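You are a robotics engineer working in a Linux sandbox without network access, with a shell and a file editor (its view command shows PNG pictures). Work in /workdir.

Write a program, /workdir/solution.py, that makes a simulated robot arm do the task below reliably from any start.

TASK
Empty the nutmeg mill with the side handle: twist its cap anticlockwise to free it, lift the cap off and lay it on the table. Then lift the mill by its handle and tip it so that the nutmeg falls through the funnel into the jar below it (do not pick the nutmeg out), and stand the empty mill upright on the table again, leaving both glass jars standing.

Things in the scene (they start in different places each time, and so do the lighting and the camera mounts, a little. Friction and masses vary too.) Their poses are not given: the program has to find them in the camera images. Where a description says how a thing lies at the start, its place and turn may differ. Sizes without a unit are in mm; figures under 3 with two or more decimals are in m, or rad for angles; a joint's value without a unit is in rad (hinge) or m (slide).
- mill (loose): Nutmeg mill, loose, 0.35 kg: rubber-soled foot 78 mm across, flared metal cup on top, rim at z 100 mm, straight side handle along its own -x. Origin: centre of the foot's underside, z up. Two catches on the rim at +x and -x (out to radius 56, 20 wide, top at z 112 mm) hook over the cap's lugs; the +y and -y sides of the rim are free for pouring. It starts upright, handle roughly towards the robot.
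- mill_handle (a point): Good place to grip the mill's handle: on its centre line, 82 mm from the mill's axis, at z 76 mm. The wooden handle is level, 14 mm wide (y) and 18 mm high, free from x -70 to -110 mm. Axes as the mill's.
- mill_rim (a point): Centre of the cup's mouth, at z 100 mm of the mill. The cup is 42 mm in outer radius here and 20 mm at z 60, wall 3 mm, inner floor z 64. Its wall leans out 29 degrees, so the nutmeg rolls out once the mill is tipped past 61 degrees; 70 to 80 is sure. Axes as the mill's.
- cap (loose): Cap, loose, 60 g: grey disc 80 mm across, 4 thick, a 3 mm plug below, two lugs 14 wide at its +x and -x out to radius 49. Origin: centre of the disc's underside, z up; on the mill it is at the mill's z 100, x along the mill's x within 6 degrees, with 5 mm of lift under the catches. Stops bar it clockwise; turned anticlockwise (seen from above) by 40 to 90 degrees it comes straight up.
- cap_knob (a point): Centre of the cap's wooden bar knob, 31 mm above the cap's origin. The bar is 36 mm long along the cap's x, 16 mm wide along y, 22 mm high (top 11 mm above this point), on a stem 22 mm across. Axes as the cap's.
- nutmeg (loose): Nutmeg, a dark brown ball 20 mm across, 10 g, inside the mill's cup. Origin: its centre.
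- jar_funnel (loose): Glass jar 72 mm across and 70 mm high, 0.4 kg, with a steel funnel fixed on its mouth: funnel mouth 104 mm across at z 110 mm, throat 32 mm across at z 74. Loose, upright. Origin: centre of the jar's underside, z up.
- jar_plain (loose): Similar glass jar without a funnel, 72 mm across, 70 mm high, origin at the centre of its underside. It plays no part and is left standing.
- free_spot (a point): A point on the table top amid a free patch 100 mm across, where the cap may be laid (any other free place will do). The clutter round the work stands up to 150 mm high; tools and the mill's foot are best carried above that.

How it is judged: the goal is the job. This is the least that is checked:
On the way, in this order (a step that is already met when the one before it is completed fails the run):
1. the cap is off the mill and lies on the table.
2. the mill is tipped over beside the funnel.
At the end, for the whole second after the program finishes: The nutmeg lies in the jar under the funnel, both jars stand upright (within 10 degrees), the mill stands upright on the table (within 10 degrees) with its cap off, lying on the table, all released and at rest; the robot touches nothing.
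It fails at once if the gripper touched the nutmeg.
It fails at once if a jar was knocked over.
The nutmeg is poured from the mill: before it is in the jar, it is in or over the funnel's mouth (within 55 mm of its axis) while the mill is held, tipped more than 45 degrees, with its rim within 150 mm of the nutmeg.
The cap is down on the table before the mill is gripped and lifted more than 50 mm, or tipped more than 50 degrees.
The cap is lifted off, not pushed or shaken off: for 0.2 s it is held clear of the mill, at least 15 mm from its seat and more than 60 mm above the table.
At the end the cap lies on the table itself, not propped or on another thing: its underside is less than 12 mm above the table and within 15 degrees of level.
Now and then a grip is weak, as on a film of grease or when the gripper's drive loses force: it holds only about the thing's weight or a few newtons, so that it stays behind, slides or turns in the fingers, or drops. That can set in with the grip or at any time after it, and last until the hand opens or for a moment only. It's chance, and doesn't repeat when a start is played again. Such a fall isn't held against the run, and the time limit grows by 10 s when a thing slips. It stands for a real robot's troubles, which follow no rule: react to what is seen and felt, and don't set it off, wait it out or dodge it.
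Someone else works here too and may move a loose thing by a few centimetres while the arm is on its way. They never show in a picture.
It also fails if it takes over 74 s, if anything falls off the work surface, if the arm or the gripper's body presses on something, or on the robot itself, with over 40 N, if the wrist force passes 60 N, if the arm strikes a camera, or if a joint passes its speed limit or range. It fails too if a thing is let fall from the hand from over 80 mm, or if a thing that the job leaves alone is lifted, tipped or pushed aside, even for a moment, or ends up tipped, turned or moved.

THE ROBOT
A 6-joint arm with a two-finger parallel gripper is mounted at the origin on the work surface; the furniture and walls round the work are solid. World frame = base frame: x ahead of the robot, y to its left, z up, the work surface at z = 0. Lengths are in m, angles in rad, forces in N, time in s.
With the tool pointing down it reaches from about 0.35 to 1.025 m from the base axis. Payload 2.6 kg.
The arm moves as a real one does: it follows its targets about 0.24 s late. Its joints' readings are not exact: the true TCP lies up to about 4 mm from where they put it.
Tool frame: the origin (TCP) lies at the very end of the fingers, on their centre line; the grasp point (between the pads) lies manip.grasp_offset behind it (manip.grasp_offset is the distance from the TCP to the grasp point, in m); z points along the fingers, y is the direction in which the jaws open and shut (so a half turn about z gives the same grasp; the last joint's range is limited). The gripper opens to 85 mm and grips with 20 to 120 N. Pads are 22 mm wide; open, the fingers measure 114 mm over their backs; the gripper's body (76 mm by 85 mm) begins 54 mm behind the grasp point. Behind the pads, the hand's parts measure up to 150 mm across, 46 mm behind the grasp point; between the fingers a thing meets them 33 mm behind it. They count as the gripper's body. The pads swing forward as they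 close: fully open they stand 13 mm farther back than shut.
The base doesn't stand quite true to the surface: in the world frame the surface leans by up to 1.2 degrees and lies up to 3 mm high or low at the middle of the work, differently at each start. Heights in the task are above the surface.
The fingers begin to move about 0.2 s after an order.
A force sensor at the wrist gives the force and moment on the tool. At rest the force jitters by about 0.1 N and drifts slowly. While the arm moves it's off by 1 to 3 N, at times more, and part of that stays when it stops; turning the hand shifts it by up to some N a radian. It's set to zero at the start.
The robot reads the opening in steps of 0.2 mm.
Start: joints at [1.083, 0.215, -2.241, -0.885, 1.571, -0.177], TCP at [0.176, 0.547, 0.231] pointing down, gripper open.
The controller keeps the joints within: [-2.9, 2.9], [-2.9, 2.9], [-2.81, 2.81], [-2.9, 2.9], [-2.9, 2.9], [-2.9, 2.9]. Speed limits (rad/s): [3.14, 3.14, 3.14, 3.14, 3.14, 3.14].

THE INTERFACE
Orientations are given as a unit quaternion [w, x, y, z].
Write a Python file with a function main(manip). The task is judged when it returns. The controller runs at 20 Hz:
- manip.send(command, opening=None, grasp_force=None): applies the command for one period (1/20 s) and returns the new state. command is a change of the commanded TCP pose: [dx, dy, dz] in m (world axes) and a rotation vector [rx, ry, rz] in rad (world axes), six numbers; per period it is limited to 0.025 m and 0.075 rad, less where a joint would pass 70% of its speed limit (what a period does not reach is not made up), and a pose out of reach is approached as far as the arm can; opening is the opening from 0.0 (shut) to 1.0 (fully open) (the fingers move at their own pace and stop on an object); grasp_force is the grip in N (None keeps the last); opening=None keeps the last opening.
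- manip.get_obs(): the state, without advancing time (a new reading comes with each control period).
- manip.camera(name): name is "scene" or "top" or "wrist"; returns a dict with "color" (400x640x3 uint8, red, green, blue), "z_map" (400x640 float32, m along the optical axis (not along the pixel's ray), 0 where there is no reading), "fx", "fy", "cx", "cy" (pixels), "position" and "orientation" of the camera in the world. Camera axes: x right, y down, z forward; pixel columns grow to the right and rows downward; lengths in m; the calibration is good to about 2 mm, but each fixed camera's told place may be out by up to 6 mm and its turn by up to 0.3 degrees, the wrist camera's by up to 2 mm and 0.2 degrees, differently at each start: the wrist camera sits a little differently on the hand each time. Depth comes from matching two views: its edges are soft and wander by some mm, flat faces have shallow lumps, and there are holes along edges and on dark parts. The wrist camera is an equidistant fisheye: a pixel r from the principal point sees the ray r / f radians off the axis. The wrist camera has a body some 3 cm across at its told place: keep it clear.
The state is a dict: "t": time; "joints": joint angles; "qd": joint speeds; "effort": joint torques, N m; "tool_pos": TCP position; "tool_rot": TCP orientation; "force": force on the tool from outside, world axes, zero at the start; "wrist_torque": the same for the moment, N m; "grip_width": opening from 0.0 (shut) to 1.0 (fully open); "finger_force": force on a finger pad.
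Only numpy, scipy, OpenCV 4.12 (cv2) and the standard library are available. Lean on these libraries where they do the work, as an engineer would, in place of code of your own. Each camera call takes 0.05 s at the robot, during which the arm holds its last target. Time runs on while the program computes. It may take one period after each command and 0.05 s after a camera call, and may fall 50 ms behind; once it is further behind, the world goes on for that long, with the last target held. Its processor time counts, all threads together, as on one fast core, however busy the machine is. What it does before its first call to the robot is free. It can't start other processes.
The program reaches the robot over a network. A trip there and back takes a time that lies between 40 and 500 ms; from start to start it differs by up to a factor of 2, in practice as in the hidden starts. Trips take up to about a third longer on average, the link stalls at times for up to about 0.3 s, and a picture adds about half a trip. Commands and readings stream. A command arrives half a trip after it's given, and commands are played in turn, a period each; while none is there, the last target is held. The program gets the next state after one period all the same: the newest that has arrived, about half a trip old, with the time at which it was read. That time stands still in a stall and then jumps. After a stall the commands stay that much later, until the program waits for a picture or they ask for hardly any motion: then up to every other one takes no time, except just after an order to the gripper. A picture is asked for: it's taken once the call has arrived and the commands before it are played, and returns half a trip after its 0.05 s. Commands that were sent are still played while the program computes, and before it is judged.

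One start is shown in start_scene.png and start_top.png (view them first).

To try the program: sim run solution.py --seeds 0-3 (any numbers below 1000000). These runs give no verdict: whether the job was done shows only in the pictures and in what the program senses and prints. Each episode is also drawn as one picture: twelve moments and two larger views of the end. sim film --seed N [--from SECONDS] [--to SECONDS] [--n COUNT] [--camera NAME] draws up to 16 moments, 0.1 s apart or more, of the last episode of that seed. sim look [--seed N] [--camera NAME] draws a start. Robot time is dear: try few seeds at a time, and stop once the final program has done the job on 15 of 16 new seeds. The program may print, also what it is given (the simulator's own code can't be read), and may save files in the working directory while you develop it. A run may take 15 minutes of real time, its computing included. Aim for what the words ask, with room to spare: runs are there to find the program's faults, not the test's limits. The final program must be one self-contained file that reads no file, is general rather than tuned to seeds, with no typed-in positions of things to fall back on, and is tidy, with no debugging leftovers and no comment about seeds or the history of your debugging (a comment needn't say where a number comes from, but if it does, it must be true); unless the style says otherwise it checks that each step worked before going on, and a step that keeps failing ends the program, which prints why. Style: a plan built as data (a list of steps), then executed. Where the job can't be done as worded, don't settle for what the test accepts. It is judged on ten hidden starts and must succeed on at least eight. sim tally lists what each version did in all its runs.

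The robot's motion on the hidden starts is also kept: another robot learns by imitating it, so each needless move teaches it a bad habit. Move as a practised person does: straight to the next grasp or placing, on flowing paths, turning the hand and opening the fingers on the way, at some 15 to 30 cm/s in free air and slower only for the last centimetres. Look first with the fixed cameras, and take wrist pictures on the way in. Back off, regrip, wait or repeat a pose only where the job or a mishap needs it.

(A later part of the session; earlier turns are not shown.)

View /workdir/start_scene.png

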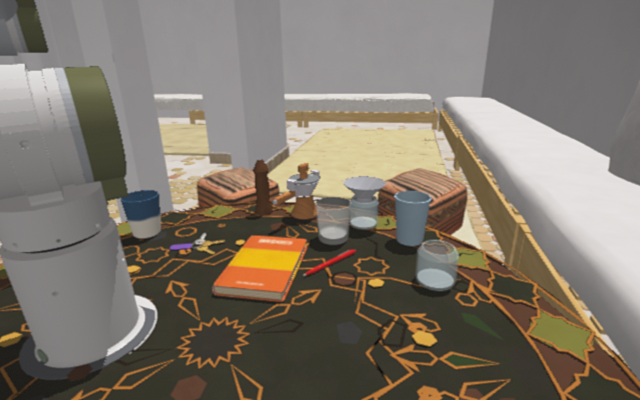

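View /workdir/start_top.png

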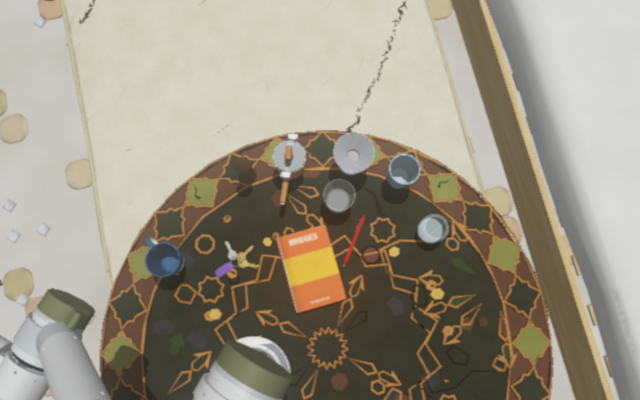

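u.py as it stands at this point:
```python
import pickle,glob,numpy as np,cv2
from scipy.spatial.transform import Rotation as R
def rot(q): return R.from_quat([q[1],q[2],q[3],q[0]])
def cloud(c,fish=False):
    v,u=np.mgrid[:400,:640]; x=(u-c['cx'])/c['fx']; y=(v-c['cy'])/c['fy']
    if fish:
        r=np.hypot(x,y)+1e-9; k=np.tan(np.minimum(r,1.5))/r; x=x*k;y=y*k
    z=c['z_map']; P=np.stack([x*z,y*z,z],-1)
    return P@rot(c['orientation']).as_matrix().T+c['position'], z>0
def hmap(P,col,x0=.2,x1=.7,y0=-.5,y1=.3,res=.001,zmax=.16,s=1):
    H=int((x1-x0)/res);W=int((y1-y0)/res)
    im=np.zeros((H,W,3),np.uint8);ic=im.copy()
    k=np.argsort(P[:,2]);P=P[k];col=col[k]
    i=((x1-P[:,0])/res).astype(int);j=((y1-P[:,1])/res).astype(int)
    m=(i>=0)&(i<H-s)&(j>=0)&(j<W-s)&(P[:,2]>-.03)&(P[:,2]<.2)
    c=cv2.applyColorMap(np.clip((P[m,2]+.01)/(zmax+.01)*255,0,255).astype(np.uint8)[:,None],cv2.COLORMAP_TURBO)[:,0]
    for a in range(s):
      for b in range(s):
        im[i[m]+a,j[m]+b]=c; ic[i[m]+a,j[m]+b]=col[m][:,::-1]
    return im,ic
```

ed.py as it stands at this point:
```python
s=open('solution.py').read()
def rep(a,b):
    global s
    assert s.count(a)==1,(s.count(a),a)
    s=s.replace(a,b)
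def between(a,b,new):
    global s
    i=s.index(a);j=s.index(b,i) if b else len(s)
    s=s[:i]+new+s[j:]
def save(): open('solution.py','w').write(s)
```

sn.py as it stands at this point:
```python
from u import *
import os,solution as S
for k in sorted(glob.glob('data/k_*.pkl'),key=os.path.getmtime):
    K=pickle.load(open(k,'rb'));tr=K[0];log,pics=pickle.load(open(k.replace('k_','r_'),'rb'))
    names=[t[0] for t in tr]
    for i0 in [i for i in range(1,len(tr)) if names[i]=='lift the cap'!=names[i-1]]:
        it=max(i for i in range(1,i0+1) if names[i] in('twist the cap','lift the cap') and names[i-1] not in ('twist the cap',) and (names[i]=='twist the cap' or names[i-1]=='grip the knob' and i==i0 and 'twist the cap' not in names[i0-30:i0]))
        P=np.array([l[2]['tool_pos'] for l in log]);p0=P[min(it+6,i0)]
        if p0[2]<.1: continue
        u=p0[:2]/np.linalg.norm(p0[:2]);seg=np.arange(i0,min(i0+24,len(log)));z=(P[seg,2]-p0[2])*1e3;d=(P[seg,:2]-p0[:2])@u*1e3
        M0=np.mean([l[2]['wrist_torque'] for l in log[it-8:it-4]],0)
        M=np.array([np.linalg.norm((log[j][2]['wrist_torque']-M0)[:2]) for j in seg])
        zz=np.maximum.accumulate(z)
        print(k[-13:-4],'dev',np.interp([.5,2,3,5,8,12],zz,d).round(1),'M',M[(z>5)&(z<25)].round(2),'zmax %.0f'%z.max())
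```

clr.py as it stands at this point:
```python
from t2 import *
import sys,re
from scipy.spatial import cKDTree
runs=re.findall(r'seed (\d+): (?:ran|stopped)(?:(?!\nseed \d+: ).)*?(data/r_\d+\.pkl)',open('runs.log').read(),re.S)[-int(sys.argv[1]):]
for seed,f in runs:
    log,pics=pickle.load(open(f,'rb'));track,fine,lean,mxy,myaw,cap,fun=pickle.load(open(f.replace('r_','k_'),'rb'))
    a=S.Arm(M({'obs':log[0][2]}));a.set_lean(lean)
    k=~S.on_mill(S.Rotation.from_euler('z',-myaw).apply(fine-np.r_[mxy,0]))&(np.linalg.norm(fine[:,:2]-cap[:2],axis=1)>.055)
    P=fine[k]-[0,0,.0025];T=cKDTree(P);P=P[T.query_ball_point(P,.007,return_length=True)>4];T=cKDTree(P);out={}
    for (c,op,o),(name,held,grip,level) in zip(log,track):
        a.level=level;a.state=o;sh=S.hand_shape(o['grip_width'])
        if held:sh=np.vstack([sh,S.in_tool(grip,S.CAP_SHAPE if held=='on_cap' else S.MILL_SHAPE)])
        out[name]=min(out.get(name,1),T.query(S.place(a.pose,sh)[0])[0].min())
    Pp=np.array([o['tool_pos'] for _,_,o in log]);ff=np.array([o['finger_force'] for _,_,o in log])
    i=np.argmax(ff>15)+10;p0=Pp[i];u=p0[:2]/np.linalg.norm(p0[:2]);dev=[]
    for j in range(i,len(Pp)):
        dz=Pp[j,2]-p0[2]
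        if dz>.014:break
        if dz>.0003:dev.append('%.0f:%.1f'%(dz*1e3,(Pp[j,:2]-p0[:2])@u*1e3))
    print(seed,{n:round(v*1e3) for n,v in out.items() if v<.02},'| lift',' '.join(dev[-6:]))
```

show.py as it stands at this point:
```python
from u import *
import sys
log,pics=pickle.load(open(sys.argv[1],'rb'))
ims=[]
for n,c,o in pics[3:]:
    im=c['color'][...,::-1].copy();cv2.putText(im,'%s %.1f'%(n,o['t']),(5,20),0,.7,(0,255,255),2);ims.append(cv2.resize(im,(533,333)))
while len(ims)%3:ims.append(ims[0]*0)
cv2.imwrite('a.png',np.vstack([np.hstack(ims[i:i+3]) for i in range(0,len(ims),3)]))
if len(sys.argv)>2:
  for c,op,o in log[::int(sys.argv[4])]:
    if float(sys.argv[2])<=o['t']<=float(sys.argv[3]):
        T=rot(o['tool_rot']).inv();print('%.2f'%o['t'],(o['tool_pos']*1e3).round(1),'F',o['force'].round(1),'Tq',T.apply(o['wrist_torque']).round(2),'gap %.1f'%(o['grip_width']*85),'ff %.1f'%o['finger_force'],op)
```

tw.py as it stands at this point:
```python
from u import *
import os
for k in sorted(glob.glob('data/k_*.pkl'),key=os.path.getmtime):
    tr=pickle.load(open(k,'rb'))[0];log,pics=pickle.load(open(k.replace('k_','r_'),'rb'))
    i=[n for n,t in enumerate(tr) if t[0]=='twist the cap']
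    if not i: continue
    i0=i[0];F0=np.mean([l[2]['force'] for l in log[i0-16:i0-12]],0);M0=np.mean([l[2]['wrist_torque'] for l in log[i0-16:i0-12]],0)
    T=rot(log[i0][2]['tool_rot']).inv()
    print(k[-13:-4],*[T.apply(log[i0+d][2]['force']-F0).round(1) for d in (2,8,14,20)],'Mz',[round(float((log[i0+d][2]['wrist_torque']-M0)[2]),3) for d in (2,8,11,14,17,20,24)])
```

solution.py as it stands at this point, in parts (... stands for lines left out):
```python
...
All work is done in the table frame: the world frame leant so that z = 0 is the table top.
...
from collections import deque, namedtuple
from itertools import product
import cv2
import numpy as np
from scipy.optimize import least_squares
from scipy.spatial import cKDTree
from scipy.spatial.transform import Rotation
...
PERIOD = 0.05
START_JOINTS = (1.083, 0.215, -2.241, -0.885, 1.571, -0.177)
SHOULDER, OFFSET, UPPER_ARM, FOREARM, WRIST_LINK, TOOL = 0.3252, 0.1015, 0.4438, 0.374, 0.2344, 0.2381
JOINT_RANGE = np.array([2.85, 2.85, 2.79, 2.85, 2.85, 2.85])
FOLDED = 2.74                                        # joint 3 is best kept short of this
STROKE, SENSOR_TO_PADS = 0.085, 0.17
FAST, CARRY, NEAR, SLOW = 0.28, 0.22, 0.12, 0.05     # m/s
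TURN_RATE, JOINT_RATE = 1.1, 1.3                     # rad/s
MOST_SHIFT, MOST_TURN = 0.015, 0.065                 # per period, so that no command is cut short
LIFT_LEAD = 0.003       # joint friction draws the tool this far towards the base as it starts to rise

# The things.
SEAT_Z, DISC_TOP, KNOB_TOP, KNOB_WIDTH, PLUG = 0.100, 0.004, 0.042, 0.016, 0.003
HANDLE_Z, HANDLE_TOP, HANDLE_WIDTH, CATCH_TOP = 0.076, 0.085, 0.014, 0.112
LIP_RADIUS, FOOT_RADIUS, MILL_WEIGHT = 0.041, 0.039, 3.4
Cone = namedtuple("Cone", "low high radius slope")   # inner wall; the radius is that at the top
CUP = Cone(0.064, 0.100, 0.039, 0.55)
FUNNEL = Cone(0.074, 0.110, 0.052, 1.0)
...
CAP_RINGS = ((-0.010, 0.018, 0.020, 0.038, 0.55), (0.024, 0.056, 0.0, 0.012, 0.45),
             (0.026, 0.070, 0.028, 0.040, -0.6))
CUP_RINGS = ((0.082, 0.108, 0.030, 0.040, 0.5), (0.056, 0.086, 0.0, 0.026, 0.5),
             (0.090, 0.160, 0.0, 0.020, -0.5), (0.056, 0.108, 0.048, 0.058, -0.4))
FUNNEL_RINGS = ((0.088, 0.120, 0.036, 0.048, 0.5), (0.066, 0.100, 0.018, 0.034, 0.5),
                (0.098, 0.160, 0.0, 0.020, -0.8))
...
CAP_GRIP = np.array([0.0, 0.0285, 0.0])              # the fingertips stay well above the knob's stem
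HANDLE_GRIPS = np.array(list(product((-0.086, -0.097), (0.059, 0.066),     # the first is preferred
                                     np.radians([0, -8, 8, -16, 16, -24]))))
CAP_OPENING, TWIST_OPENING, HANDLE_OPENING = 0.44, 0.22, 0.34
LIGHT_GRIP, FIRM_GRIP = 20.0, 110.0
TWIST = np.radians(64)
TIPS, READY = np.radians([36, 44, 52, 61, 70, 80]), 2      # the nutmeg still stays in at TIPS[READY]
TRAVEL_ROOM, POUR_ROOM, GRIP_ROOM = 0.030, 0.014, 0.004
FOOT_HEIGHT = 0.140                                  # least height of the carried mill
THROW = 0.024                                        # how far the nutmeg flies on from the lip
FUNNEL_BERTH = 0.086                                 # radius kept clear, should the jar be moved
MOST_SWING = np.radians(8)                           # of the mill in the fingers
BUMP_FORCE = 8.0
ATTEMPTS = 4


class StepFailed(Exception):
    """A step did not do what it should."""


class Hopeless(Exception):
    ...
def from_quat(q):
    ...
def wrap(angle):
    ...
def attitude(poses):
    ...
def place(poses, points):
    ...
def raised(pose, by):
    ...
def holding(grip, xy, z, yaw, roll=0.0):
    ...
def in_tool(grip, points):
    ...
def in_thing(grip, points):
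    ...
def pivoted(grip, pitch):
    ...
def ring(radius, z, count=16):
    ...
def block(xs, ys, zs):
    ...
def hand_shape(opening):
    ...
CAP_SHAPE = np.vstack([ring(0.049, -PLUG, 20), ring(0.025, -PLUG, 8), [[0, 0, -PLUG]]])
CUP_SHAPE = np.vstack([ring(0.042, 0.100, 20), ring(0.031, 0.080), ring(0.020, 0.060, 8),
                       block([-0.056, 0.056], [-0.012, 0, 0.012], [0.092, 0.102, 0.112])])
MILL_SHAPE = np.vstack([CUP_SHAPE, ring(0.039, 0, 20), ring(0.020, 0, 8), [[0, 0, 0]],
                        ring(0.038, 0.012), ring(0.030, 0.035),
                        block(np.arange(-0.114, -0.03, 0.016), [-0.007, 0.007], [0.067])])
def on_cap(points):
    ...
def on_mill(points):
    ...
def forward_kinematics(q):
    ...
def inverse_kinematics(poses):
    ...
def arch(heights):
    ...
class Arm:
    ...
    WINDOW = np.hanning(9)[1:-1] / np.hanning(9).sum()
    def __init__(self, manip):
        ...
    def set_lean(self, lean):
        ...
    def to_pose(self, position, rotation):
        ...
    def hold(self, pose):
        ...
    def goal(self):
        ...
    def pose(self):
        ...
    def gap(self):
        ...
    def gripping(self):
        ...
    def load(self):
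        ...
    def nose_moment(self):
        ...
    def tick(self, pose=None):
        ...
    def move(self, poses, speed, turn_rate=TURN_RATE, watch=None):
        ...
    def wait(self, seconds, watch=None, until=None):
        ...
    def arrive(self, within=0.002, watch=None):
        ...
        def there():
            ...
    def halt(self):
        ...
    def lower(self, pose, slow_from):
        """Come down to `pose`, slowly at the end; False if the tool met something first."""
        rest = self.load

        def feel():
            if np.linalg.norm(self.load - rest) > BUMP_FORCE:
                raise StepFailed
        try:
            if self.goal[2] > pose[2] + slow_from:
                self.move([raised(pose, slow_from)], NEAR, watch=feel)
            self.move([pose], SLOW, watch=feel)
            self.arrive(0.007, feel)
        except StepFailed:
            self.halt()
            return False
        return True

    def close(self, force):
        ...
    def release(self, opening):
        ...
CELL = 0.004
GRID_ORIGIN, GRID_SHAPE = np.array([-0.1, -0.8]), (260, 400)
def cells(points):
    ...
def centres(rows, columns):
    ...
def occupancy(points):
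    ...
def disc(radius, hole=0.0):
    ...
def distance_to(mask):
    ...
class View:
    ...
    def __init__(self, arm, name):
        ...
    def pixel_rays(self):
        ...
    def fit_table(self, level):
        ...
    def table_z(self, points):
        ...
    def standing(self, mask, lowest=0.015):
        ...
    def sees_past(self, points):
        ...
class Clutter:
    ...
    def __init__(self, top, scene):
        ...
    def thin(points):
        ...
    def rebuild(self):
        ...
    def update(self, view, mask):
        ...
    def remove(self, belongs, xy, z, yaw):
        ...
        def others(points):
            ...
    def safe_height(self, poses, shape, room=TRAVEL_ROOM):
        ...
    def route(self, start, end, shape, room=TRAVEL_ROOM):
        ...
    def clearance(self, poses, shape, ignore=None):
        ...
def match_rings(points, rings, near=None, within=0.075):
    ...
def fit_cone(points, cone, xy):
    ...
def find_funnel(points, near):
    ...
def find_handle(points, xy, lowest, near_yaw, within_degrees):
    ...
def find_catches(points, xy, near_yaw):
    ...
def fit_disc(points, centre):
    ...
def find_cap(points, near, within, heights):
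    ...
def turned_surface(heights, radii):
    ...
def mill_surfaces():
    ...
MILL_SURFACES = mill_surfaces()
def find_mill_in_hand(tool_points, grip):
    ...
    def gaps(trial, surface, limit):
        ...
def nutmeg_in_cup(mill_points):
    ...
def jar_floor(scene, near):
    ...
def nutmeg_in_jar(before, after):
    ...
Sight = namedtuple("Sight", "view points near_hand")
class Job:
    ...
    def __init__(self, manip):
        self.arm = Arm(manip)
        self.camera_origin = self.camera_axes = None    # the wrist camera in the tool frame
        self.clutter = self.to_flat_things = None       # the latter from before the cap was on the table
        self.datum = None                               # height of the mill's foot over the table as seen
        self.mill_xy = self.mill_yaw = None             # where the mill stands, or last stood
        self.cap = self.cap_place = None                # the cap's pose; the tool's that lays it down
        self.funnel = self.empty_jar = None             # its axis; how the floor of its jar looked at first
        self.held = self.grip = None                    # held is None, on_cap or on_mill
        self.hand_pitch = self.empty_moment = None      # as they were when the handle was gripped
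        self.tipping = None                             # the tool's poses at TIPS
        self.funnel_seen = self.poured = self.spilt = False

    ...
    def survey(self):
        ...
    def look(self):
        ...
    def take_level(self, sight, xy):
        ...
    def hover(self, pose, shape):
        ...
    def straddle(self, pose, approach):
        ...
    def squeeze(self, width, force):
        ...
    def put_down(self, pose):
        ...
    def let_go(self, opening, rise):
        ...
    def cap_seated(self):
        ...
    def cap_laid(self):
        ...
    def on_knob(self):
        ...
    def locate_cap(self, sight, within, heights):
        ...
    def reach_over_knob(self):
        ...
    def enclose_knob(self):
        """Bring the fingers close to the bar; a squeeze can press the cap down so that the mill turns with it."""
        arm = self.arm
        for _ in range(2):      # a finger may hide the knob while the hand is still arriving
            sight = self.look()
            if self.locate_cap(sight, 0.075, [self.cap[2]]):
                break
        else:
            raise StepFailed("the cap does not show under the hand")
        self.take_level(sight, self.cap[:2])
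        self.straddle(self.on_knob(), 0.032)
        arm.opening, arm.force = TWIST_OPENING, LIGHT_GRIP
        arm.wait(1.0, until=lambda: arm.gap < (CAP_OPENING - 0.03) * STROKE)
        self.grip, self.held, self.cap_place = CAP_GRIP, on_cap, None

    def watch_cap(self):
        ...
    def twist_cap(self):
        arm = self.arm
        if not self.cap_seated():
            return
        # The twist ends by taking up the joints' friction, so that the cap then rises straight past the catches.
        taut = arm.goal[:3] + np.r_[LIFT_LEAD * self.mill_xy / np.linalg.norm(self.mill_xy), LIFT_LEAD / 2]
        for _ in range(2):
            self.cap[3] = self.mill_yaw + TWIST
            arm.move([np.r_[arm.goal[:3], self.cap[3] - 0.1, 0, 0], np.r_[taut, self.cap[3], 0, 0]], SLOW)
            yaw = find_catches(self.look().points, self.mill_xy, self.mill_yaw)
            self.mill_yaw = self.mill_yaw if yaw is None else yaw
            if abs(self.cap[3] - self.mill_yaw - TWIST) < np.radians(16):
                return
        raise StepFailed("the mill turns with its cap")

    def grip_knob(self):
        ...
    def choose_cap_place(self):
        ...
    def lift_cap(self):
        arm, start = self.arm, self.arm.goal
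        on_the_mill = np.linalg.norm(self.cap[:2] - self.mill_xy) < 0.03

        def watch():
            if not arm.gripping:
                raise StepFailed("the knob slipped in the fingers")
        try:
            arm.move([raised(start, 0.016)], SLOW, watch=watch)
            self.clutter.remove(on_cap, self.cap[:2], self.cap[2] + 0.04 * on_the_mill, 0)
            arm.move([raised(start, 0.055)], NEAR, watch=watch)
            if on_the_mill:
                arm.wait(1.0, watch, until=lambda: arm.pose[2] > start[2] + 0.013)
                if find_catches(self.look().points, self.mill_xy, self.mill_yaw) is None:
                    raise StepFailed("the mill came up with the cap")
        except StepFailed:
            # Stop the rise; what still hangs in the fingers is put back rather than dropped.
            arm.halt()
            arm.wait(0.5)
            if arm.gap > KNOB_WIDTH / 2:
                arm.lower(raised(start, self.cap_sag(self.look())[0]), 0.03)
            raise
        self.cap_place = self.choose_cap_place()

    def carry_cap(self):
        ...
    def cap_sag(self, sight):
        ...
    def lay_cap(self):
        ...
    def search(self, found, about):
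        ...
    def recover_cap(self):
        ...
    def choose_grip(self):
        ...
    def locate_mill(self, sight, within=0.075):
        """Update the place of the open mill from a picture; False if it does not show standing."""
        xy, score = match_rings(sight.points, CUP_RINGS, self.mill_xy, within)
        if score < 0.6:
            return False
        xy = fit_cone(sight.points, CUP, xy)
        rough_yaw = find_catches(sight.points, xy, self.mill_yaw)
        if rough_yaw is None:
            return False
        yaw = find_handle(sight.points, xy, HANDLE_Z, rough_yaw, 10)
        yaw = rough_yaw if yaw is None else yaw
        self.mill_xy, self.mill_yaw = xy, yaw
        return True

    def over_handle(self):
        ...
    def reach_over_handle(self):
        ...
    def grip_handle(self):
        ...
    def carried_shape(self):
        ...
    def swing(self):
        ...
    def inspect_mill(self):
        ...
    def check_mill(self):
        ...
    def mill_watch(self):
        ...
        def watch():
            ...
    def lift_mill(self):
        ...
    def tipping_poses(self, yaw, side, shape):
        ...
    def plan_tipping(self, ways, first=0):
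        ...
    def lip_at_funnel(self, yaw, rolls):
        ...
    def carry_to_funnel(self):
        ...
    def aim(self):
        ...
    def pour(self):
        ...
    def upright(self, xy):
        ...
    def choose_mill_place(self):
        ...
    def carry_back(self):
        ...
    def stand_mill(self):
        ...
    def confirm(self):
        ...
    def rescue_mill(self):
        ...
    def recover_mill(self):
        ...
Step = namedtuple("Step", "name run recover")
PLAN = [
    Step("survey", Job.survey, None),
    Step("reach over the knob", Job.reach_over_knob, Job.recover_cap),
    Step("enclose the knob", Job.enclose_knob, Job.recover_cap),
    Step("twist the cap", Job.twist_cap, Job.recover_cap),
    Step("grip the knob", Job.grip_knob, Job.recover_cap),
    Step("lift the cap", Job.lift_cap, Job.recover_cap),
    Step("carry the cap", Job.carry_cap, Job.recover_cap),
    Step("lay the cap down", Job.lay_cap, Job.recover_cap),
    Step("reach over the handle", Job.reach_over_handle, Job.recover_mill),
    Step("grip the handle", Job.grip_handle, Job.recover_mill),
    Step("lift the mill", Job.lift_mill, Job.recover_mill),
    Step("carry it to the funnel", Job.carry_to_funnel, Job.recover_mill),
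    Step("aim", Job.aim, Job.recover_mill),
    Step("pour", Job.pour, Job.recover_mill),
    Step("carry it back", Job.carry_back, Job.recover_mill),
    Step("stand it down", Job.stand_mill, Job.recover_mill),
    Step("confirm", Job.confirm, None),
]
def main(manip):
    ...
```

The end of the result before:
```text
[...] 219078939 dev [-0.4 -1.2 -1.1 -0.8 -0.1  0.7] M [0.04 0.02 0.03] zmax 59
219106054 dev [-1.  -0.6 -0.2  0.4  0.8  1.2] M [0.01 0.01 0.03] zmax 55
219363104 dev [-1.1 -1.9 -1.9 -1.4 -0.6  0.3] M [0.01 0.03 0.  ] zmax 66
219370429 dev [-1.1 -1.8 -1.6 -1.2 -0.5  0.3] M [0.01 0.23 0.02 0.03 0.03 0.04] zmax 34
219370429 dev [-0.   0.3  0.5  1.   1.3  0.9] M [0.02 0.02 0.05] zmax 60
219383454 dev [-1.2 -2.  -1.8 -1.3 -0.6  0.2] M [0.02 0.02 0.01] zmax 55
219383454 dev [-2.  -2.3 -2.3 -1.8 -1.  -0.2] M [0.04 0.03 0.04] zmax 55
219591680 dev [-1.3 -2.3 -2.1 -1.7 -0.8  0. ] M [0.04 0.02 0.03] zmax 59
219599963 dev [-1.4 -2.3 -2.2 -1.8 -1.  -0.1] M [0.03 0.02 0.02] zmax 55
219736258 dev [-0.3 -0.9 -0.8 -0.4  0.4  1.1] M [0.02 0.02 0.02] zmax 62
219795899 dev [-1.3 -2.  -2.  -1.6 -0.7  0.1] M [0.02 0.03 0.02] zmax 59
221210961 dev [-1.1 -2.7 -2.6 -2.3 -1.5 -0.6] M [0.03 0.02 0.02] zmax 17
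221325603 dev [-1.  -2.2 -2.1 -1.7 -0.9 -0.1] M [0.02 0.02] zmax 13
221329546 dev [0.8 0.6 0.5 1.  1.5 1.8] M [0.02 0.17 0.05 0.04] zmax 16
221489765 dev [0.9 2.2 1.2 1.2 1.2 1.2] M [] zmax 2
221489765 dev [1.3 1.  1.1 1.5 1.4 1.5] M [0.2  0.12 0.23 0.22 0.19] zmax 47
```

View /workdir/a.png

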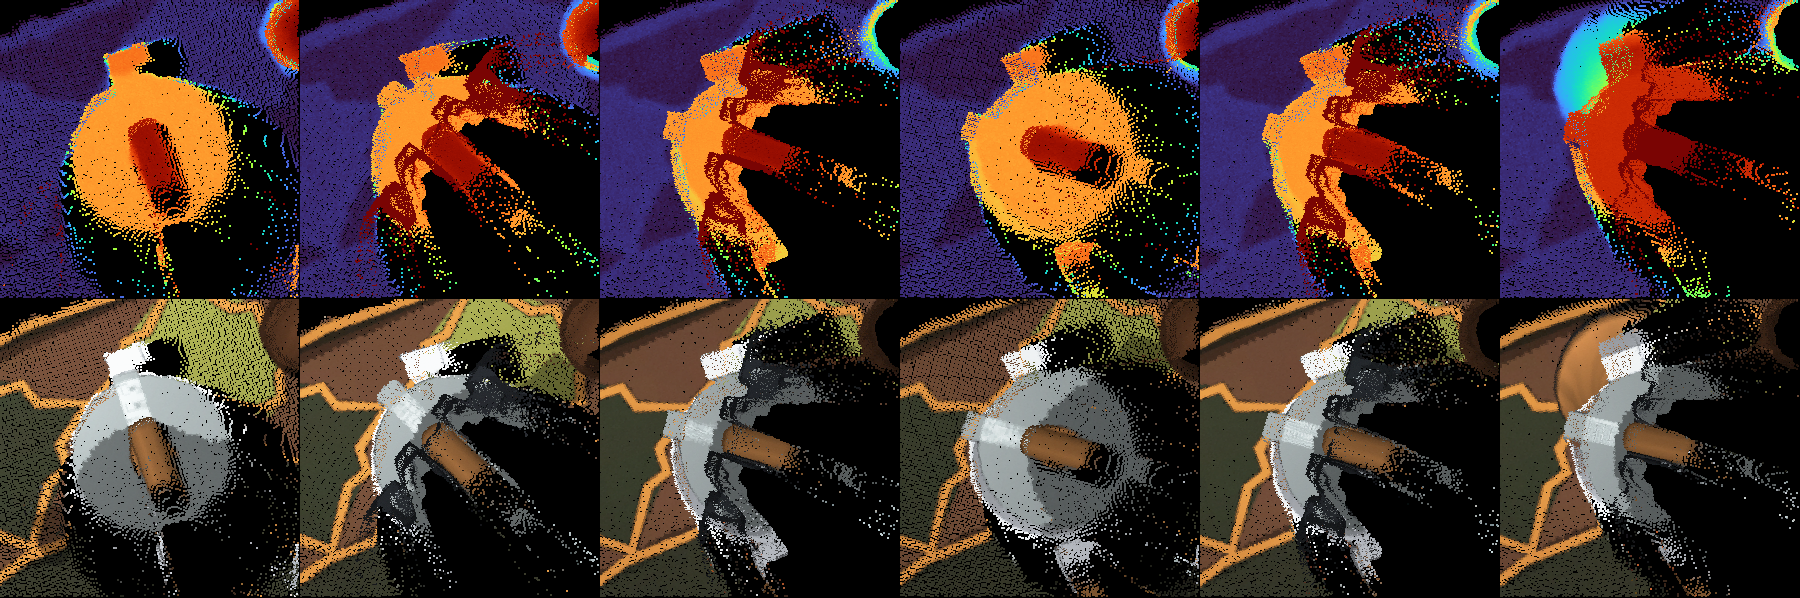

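```bash
cd /workdir && cat > ce.py <<'E'
from u import *
import os,solution as S
class M:
    def get_obs(s):return s.o
    def camera(s,n):return s.c
def mid(v):return np.percentile(v,[4,96])
for k in sorted(glob.glob('data/k_*.pkl'),key=os.path.getmtime):
    K=pickle.load(open(k,'rb'));tr=K[0];log,pics=pickle.load(open(k.replace('k_','r_'),'rb'))
    ts=np.array([l[2]['t'] for l in log]);m=M();m.o=pics[0][2];arm=S.Arm(m);arm.set_lean(K[2])
    T=rot(pics[2][2]['tool_rot']).inv();co=T.apply(pics[2][1]['position']-pics[2][2]['tool_pos']);ca=(T*rot(pics[2][1]['orientation'])).as_matrix()
    for n,c,o in pics[3:]:
        if n!='wrist' or not .118<o['tool_pos'][2]<.137 or o['t']>13 or o['grip_width']>.25: continue
        m.c,m.o=c,o;v=S.View(arm,'wrist');Q=(v.local@ca.T+co)[v.sharp]*[1,-1,-1]*1e3
        r=np.hypot(Q[:,0],Q[:,1]);zd=np.median(Q[(r>24)&(r<35)&(Q[:,0]>20)&(abs(Q[:,2]+22)<8),2]);Q[:,2]-=zd
        a=np.degrees(np.arctan2(Q[:,1],Q[:,0]))
        lug=Q[(r>44.5)&(r<53)&(abs(Q[:,2])<2.5)&(abs(a)<18)];ct=Q[(r>41)&(r<62)&(abs(Q[:,2]-8)<2.5)&(a<-15)&(a>-90)]
        if len(lug)<5 or len(ct)<10: print(k[-13:-4],'few',len(lug),len(ct));continue
        yaw=np.median(np.arctan2(ct[:,1],ct[:,0]));u=np.array([np.cos(yaw),np.sin(yaw)]);al=ct[:,:2]@u
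        bar=Q[(abs(Q[:,0])<22)&(abs(Q[:,1])<5)&(abs(Q[:,2]-38)<3)]
        ly=mid(lug[:,1]);lx=np.percentile(lug[:,0],92);cap=np.array([lx-48,ly.mean()])
        print(k[-13:-4],'t%.1f gap%.0f'%(o['t'],o['grip_width']*85),'n',len(lug),len(ct),'lug y',ly.round(1),'cap',cap.round(1),'barx',mid(bar[:,0]).round(1),'catch yaw %.0f'%np.degrees(yaw),mid(al).round(1),'mean %.1f'%al.mean(),'dist %.1f'%(al.mean()-cap@u))
E
python3 ce.py 2>&1 | grep -v Warn
```

```text
  return _methods._mean(a, axis=axis, dtype=dtype,
  ret = ret.dtype.type(ret / rcount)
218489314 few 3 262
218512157 few 4 243
218513082 t5.8 gap15 n 7 243 lug y [-5.5  3.8] cap [-3.1 -0.8] barx [-15.2  13.2] catch yaw -37 [41.9 52.2] mean 47.4 dist 49.4
218540321 t6.3 gap15 n 40 230 lug y [-7.1  4.4] cap [-1.  -1.4] barx [-14.9  13.5] catch yaw -41 [42.7 52.8] mean 48.0 dist 47.8
218550380 t6.6 gap15 n 20 244 lug y [-4.8  5. ] cap [-1.9  0.1] barx [-14.9  14.1] catch yaw -38 [41.8 51.7] mean 46.8 dist 48.4
218579644 t5.7 gap16 n 22 247 lug y [-6.7  2.9] cap [-1.6 -1.9] barx [-14.9  13.6] catch yaw -36 [43.  53.1] mean 48.2 dist 48.4
218839762 t6.3 gap15 n 40 230 lug y [-7.1  4.4] cap [-1.  -1.4] barx [-14.9  13.5] catch yaw -41 [42.7 52.8] mean 48.0 dist 47.8
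218861566 t5.8 gap15 n 11 258 lug y [-4.4  2.5] cap [-1.9 -1. ] barx [-15.   13.8] catch yaw -37 [42.5 53.1] mean 48.0 dist 49.0
218936587 t5.8 gap16 n 11 250 lug y [-5.7  3.6] cap [-2.1 -1.1] barx [-14.7  13.6] catch yaw -42 [42.5 52.9] mean 47.7 dist 48.6
218936587 t11.1 gap16 n 19 200 lug y [-5.7  3.3] cap [-1.9 -1.2] barx [-13.9  13.6] catch yaw -62 [40.9 49.6] mean 45.3 dist 45.2
219053159 t5.8 gap15 n 16 254 lug y [-4.2  4.5] cap [-2.   0.2] barx [-14.4  14. ] catch yaw -38 [42.5 52.9] mean 47.9 dist 49.5
219053159 few 0 0
219078939 t6.0 gap16 n 28 245 lug y [-5.7  4.9] cap [-1.9 -0.4] barx [-14.9  13.7] catch yaw -38 [42.3 52.6] mean 47.6 dist 48.8
219106054 t6.0 gap15 n 15 246 lug y [-1.4  6.3] cap [-2.   2.5] barx [-14.8  14.2] catch yaw -39 [41.7 51.9] mean 46.9 dist 50.0
219106054 few 25 0
219363104 t6.4 gap15 n 20 243 lug y [-5.   5.2] cap [-1.9  0.1] barx [-15.1  13.8] catch yaw -40 [42.4 52.4] mean 47.5 dist 49.1
219370429 t6.6 gap15 n 15 239 lug y [-4.7  3.4] cap [-2.  -0.6] barx [-15.4  13.7] catch yaw -38 [41.8 51.6] mean 46.9 dist 48.1
219383454 t6.2 gap15 n 19 248 lug y [-6.6  3.2] cap [-1.9 -1.7] barx [-14.8  14. ] catch yaw -40 [43.1 53.5] mean 48.4 dist 48.7
219383454 few 2 212
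219591680 t6.3 gap15 n 20 261 lug y [-3.1  5.8] cap [-2.   1.4] barx [-15.2  13.5] catch yaw -40 [42.  52.1] mean 47.2 dist 49.6
219599963 t6.4 gap15 n 21 245 lug y [-4.   5.9] cap [-2.1  0.9] barx [-14.   14.2] catch yaw -38 [42.9 52.9] mean 48.1 dist 50.3
219736258 t6.1 gap15 n 18 256 lug y [-4.7  4.4] cap [-2.  -0.2] barx [-15.1  14.2] catch yaw -39 [42.3 52.6] mean 47.5 dist 49.0
219795899 t6.4 gap15 n 31 265 lug y [-5.5  5.7] cap [-1.3  0.1] barx [-14.1  14.3] catch yaw -40 [42.3 52.7] mean 47.7 dist 48.7
221210961 few 2 76
221210961 few 4 235
221325603 t6.4 gap19 n 16 243 lug y [-7.6  3.4] cap [-2.9 -2.1] barx [-14.4  13.9] catch yaw -36 [41.3 51.2] mean 46.4 dist 47.5
221329546 t6.8 gap19 n 12 253 lug y [-8.3 -0.9] cap [-2.6 -4.6] barx [-15.5  13.7] catch yaw -37 [42. 52.] mean 47.1 dist 46.3
221489765 t6.4 gap19 n 15 254 lug y [-9.5 -1.2] cap [-2.5 -5.4] barx [-14.5  13.7] catch yaw -37 [41.6 52. ] mean 47.0 dist 45.8
221489765 t7.6 gap15 n 5 170 lug y [-5.3  5.7] cap [-3.1  0.2] barx [-16.5  12.4] catch yaw -55 [40.8 48.8] mean 44.8 dist 46.7
221489765 t11.2 gap19 n 22 214 lug y [-3.7  6.2] cap [-2.3  1.3] barx [-14.9  14.2] catch yaw -53 [41.1 50.8] mean 45.9 dist 48.3
```

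```bash
cd /workdir && cat > e11.py <<'E'
from ed import *
rep("LIFT_LEAD = 0.003       # joint friction draws the tool this far towards the base as it starts to rise\n",
    "LEAD_OUT, LEAD_UP = 0.0012, 0.0015     # against joint friction, which draws the tool inwards as it starts to rise\n")
rep("BUMP_FORCE = 8.0\n","BUMP_FORCE, HOOK_MOMENT = 8.0, 0.09\n")
rep("np.r_[LIFT_LEAD * self.mill_xy / np.linalg.norm(self.mill_xy), LIFT_LEAD / 2]","np.r_[LEAD_OUT * self.mill_xy / np.linalg.norm(self.mill_xy), LEAD_UP]")
rep('''        self.straddle(self.on_knob(), 0.032)
''','''        self.straddle(self.on_knob(), 0.032)
        self.free_torque = np.array(arm.state["wrist_torque"])
''')
rep('''        self.hand_pitch = self.empty_moment = None ''','''        self.free_torque = None                         # at the wrist, before the knob was touched
        self.hand_pitch = self.empty_moment = None ''')
between('''        try:
            arm.move([raised(start, 0.016)]''','''        except StepFailed:
            # Stop the rise''','''
        def clear():
            strain = np.linalg.norm((arm.state["wrist_torque"] - self.free_torque)[:2])
            return arm.pose[2] > start[2] + 0.009 and strain < HOOK_MOMENT
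        try:
            arm.move([raised(start, 0.016)], SLOW, watch=watch)
            self.clutter.remove(on_cap, self.cap[:2], self.cap[2] + 0.04 * on_the_mill, 0)
            if on_the_mill:     # this high, a mill that is hooked to its cap still stands on the edge of its foot
                arm.wait(0.15, watch)
                self.look()
                arm.wait(1.0, watch, until=clear)
                if not clear():
                    raise StepFailed("the cap is hooked under a catch")
            arm.move([raised(start, 0.055)], NEAR, watch=watch)
''')
rep('''        xy, score = match_rings(sight.points, CUP_RINGS, self.mill_xy, within)
''','''        off_funnel = np.linalg.norm(sight.points[:, :2] - self.funnel, axis=1) > FUNNEL.radius
        xy, score = match_rings(sight.points[off_funnel], CUP_RINGS, self.mill_xy, within)
''')
save()
E
python3 e11.py && awk 'length>120' solution.py; cat solution.py probe_tail.txt wrap.txt | sed 's/index("carry the cap")/index("lay the cap down")/' > probe.py && sim run probe.py --seeds 1,113,115 | tee p.log | grep -v before; python3 sn.py | tail -4
```

```text
seed 1: ran (10.04 s, 0.07 s of it while the program computed)
  peaks (forces smoothed over 0.04 s; joint_speed as a share of its limit): {'wrist_N': 4.98, 'joint_speed': 0.36}
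  printed:
      0.0 s  survey
      0.3 s  reach over the knob
      3.4 s  enclose the knob
      4.8 s  twist the cap
      5.9 s  grip the knob
      6.2 s  lift the cap
      7.2 s  carry the cap
      8.4 s  lay the cap down
    mill [ 0.53390321 -0.02014122] -4.06209846663024 funnel [ 0.55818983 -0.15799015]
    Stopped: probe.
    end 8.3917
    data/r_221753254.pkl
seed 113: ran (10.24 s, 0.07 s of it while the program computed)
  peaks (forces smoothed over 0.04 s; joint_speed as a share of its limit): {'wrist_N': 4.39, 'joint_speed': 0.35}
  printed:
      0.0 s  survey
      0.2 s  reach over the knob
      3.5 s  enclose the knob
      5.1 s  twist the cap
      6.2 s  grip the knob
      6.5 s  lift the cap
      7.5 s  carry the cap
      8.6 s  lay the cap down
    mill [ 0.54112646 -0.0043853 ] 26.038298561540035 funnel [ 0.42018209 -0.4039956 ]
    Stopped: probe.
    end 8.6333
    data/r_221748083.pkl
seed 115: ran (10.41 s, 0.12 s of it while the program computed)
  peaks (forces smoothed over 0.04 s; joint_speed as a share of its limit): {'wrist_N': 4.88, 'joint_speed': 0.36}
  printed:
      0.0 s  survey
      0.3 s  reach over the knob
      3.6 s  enclose the knob
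      5.3 s  twist the cap
      6.4 s  grip the knob
      6.7 s  lift the cap
      7.7 s  carry the cap
      8.8 s  lay the cap down
    mill [ 0.53850423 -0.02168337] 16.354898835293387 funnel [ 0.47382404 -0.14058875]
    Stopped: probe.
    end 8.775
    data/r_221745627.pkl
seed 1 drawn, picture: /workdir/pics/film_61_1.png
seed 113 drawn, picture: /workdir/pics/film_61_113.png
seed 115 drawn, picture: /workdir/pics/film_61_115.png
3 run
221489765 dev [1.3 1.  1.1 1.5 1.4 1.5] M [0.2  0.12 0.23 0.22 0.19] zmax 47
221745627 dev [-1.5 -1.4 -1.1 -0.7 -0.1  0.7] M [0.02 0.01 0.01 0.01 0.01 0.01 0.01 0.   0.01 0.  ] zmax 46
221748083 dev [-1.4 -1.6 -1.3 -0.9 -0.2  0.7] M [0.03 0.01 0.02 0.01 0.02 0.03 0.02 0.01 0.02 0.01] zmax 46
221753254 dev [-1.3 -1.2 -1.  -0.6  0.1  0.9] M [0.03 0.02 0.02 0.02 0.02 0.02 0.02 0.02 0.01 0.01] zmax 47
```

```bash
cd /workdir && (cat solution.py; cat <<'E'


_lead = LEAD_OUT
LEAD_OUT = 0.005
def _lift(self):
    global LEAD_OUT
    LEAD_OUT = _lead
    Job.lift_cap(self)
_i = [s.name for s in PLAN].index("lift the cap")
PLAN[_i] = PLAN[_i]._replace(run=_lift)
FAULT = None
E
cat wrap.txt) > probe.py && sim run probe.py --seeds 115 | tee p.log; python3 sn.py | tail -2; python3 clr.py 1; python3 show.py $(grep -o 'data/r_.*pkl' p.log)
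```

View /workdir/a.png

```text
seed 115: ran (33.81 s, 0.44 s of it while the program computed)
  peaks (forces smoothed over 0.04 s; joint_speed as a share of its limit): {'wrist_N': 23.51, 'joint_speed': 0.41}
  printed:
      0.0 s  survey
      0.3 s  reach over the knob
      3.6 s  enclose the knob
      5.3 s  twist the cap
      6.4 s  grip the knob
      6.7 s  lift the cap
             failed: the cap is hooked under a catch
     10.9 s  reach over the knob
     11.7 s  enclose the knob
     13.1 s  twist the cap
     13.1 s  grip the knob
     13.5 s  lift the cap
     14.6 s  carry the cap
     15.8 s  lay the cap down
     18.2 s  reach over the handle
     19.2 s  grip the handle
     21.4 s  lift the mill
     22.8 s  carry it to the funnel
     24.3 s  aim
     25.1 s  pour
     26.7 s  carry it back
     28.9 s  stand it down
     31.4 s  confirm
             the nutmeg is in the jar
    Done.
    end 32.175
    data/r_221872349.pkl
seed 115 drawn, picture: /workdir/pics/film_62_115.png
1 run
 0.16] zmax 17
221872349 dev [-0.3 -0.7 -0.9 -1.3 -2.  -0.9] M [0.03 0.01 0.03 0.03 0.03 0.03 0.03 0.02 0.04 0.04 0.04 0.04 0.03 0.02] zmax 26
115 {} | lift 1:0.8 0:0.5 1:-0.0 3:-0.1 6:-0.1 12:0.2
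```

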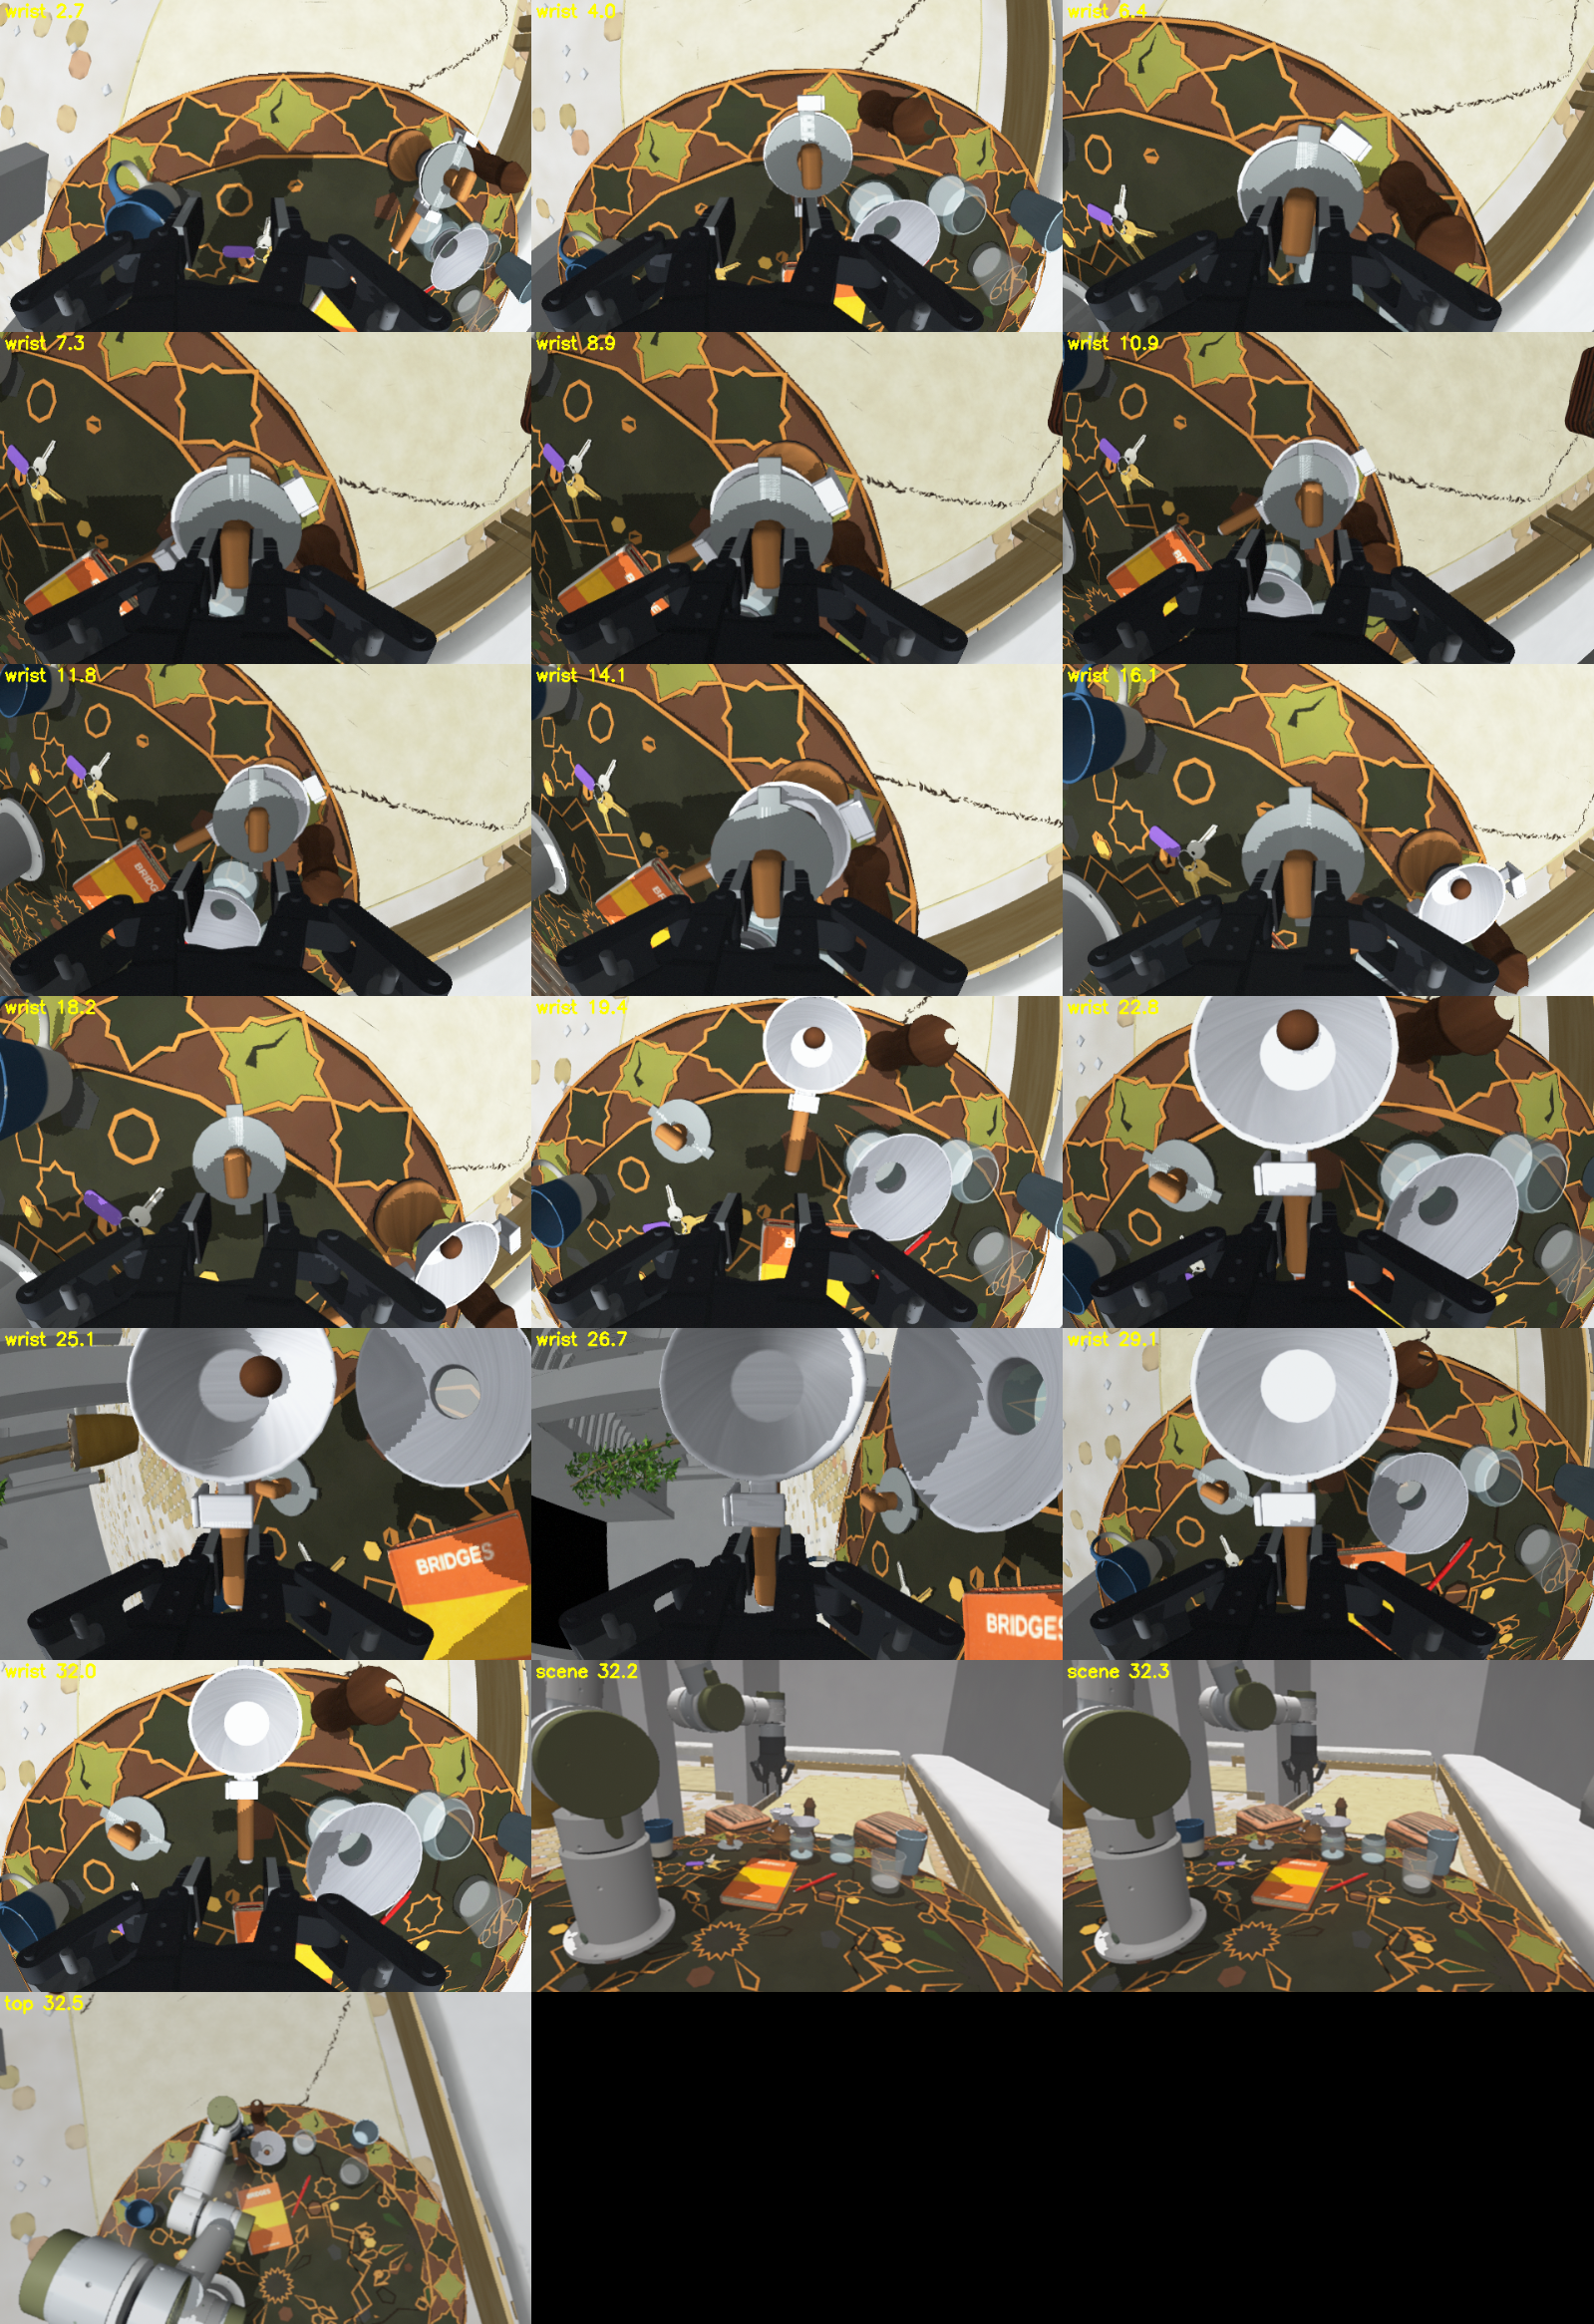

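```bash
cd /workdir && diff v17.py solution.py | grep '^>' | head -90; python3 -m pyflakes solution.py 2>/dev/null; cat > fin.sh <<'E'
sim run solution.py --seeds $1 2>&1 | tee -a final2.log | grep -vE '^ +[0-9.]+ s  (survey|reach over|enclose|grip the|twist|lift the|carry|lay|aim|pour|stand|confirm)|drawn|printed:'
E
sh fin.sh 200-205
```

```text
> LEAD_OUT, LEAD_UP = 0.0012, 0.0015     # against joint friction, which draws the tool inwards as it starts to rise
> CAP_GRIP = np.array([0.0, 0.0285, 0.0])              # the fingertips stay well above the knob's stem
> CAP_OPENING, TWIST_OPENING, HANDLE_OPENING = 0.44, 0.22, 0.34
> TRAVEL_ROOM, POUR_ROOM, GRIP_ROOM = 0.030, 0.014, 0.004
> BUMP_FORCE, HOOK_MOMENT = 8.0, 0.09
>         self.free_torque = None                         # at the wrist, before the knob was touched
>     def straddle(self, pose, approach):
>         """Come straight down from `approach` above `pose` with the fingers open."""
>     def squeeze(self, width, force):
>         """Shut the fingers on something `width` wide; if the grip is weak, open a little and shut again."""
>         arm.close(force)
>             arm.close(force)
>     def enclose_knob(self):
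>         """Bring the fingers close to the bar; a squeeze can press the cap down so that the mill turns with it."""
>         arm = self.arm
>         for _ in range(2):      # a finger may hide the knob while the hand is still arriving
>             sight = self.look()
>             if self.locate_cap(sight, 0.075, [self.cap[2]]):
>                 break
>         else:
>         self.straddle(self.on_knob(), 0.032)
>         self.free_torque = np.array(arm.state["wrist_torque"])
>         arm.opening, arm.force = TWIST_OPENING, LIGHT_GRIP
>         arm.wait(1.0, until=lambda: arm.gap < (CAP_OPENING - 0.03) * STROKE)
>         taut = arm.goal[:3] + np.r_[LEAD_OUT * self.mill_xy / np.linalg.norm(self.mill_xy), LEAD_UP]
>             arm.move([np.r_[arm.goal[:3], self.cap[3] - 0.1, 0, 0], np.r_[taut, self.cap[3], 0, 0]], SLOW)
>     def grip_knob(self):
>         self.squeeze(KNOB_WIDTH, LIGHT_GRIP)
>         self.arm.arrive(0.015)
> 
> 
>         def clear():
>             strain = np.linalg.norm((arm.state["wrist_torque"] - self.free_torque)[:2])
>             return arm.pose[2] > start[2] + 0.009 and strain < HOOK_MOMENT
>             if on_the_mill:     # this high, a mill that is hooked to its cap still stands on the edge of its foot
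>                 arm.wait(0.15, watch)
>                 self.look()
>                 arm.wait(1.0, watch, until=clear)
>                 if not clear():
>                     raise StepFailed("the cap is hooked under a catch")
>         fits = room > GRIP_ROOM
>         if not fits.any():
>             raise StepFailed("there is no room for the fingers beside the handle")
>         return grips[fits][cost[fits].argmin()]
>         off_funnel = np.linalg.norm(sight.points[:, :2] - self.funnel, axis=1) > FUNNEL.radius
>         xy, score = match_rings(sight.points[off_funnel], CUP_RINGS, self.mill_xy, within)
>         self.straddle(holding(grip, self.mill_xy, 0, self.mill_yaw), 0.06)
>         self.empty_moment = self.arm.nose_moment
>         self.squeeze(HANDLE_WIDTH, FIRM_GRIP)
>     Step("enclose the knob", Job.enclose_knob, Job.recover_cap),
>     Step("grip the knob", Job.grip_knob, Job.recover_cap),
seed 200: ran (26.01 s, 0.5 s of it while the program computed)
  peaks (forces smoothed over 0.04 s; joint_speed as a share of its limit): {'wrist_N': 5.38, 'joint_speed': 0.41}
             the nutmeg is in the jar
    Done.
seed 201: ran (25.66 s, 0.37 s of it while the program computed)
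  peaks (forces smoothed over 0.04 s; joint_speed as a share of its limit): {'wrist_N': 5.74, 'joint_speed': 0.41}
             the nutmeg is in the jar
    Done.
seed 202: ran (26.41 s, 0.42 s of it while the program computed)
  peaks (forces smoothed over 0.04 s; joint_speed as a share of its limit): {'wrist_N': 5.3, 'joint_speed': 0.34}
             the nutmeg is in the jar
    Done.
seed 203: ran (31.62 s, 0.55 s of it while the program computed)
  peaks (forces smoothed over 0.04 s; joint_speed as a share of its limit): {'wrist_N': 9.69, 'joint_speed': 0.39}
             failed: the knob slipped in the fingers
             the nutmeg cannot be made out in the jar
    Done.
seed 204: ran (26.72 s, 0.44 s of it while the program computed)
  peaks (forces smoothed over 0.04 s; joint_speed as a share of its limit): {'wrist_N': 5.72, 'joint_speed': 0.4}
             the nutmeg is in the jar
    Done.
seed 205: ran (26.53 s, 0.38 s of it while the program computed)
  peaks (forces smoothed over 0.04 s; joint_speed as a share of its limit): {'wrist_N': 6.87, 'joint_speed': 0.4}; upsets: ['jar_funnel was moved 21 mm at 4.5 s']
             the nutmeg cannot be made out in the jar
    Done.
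6 run
```

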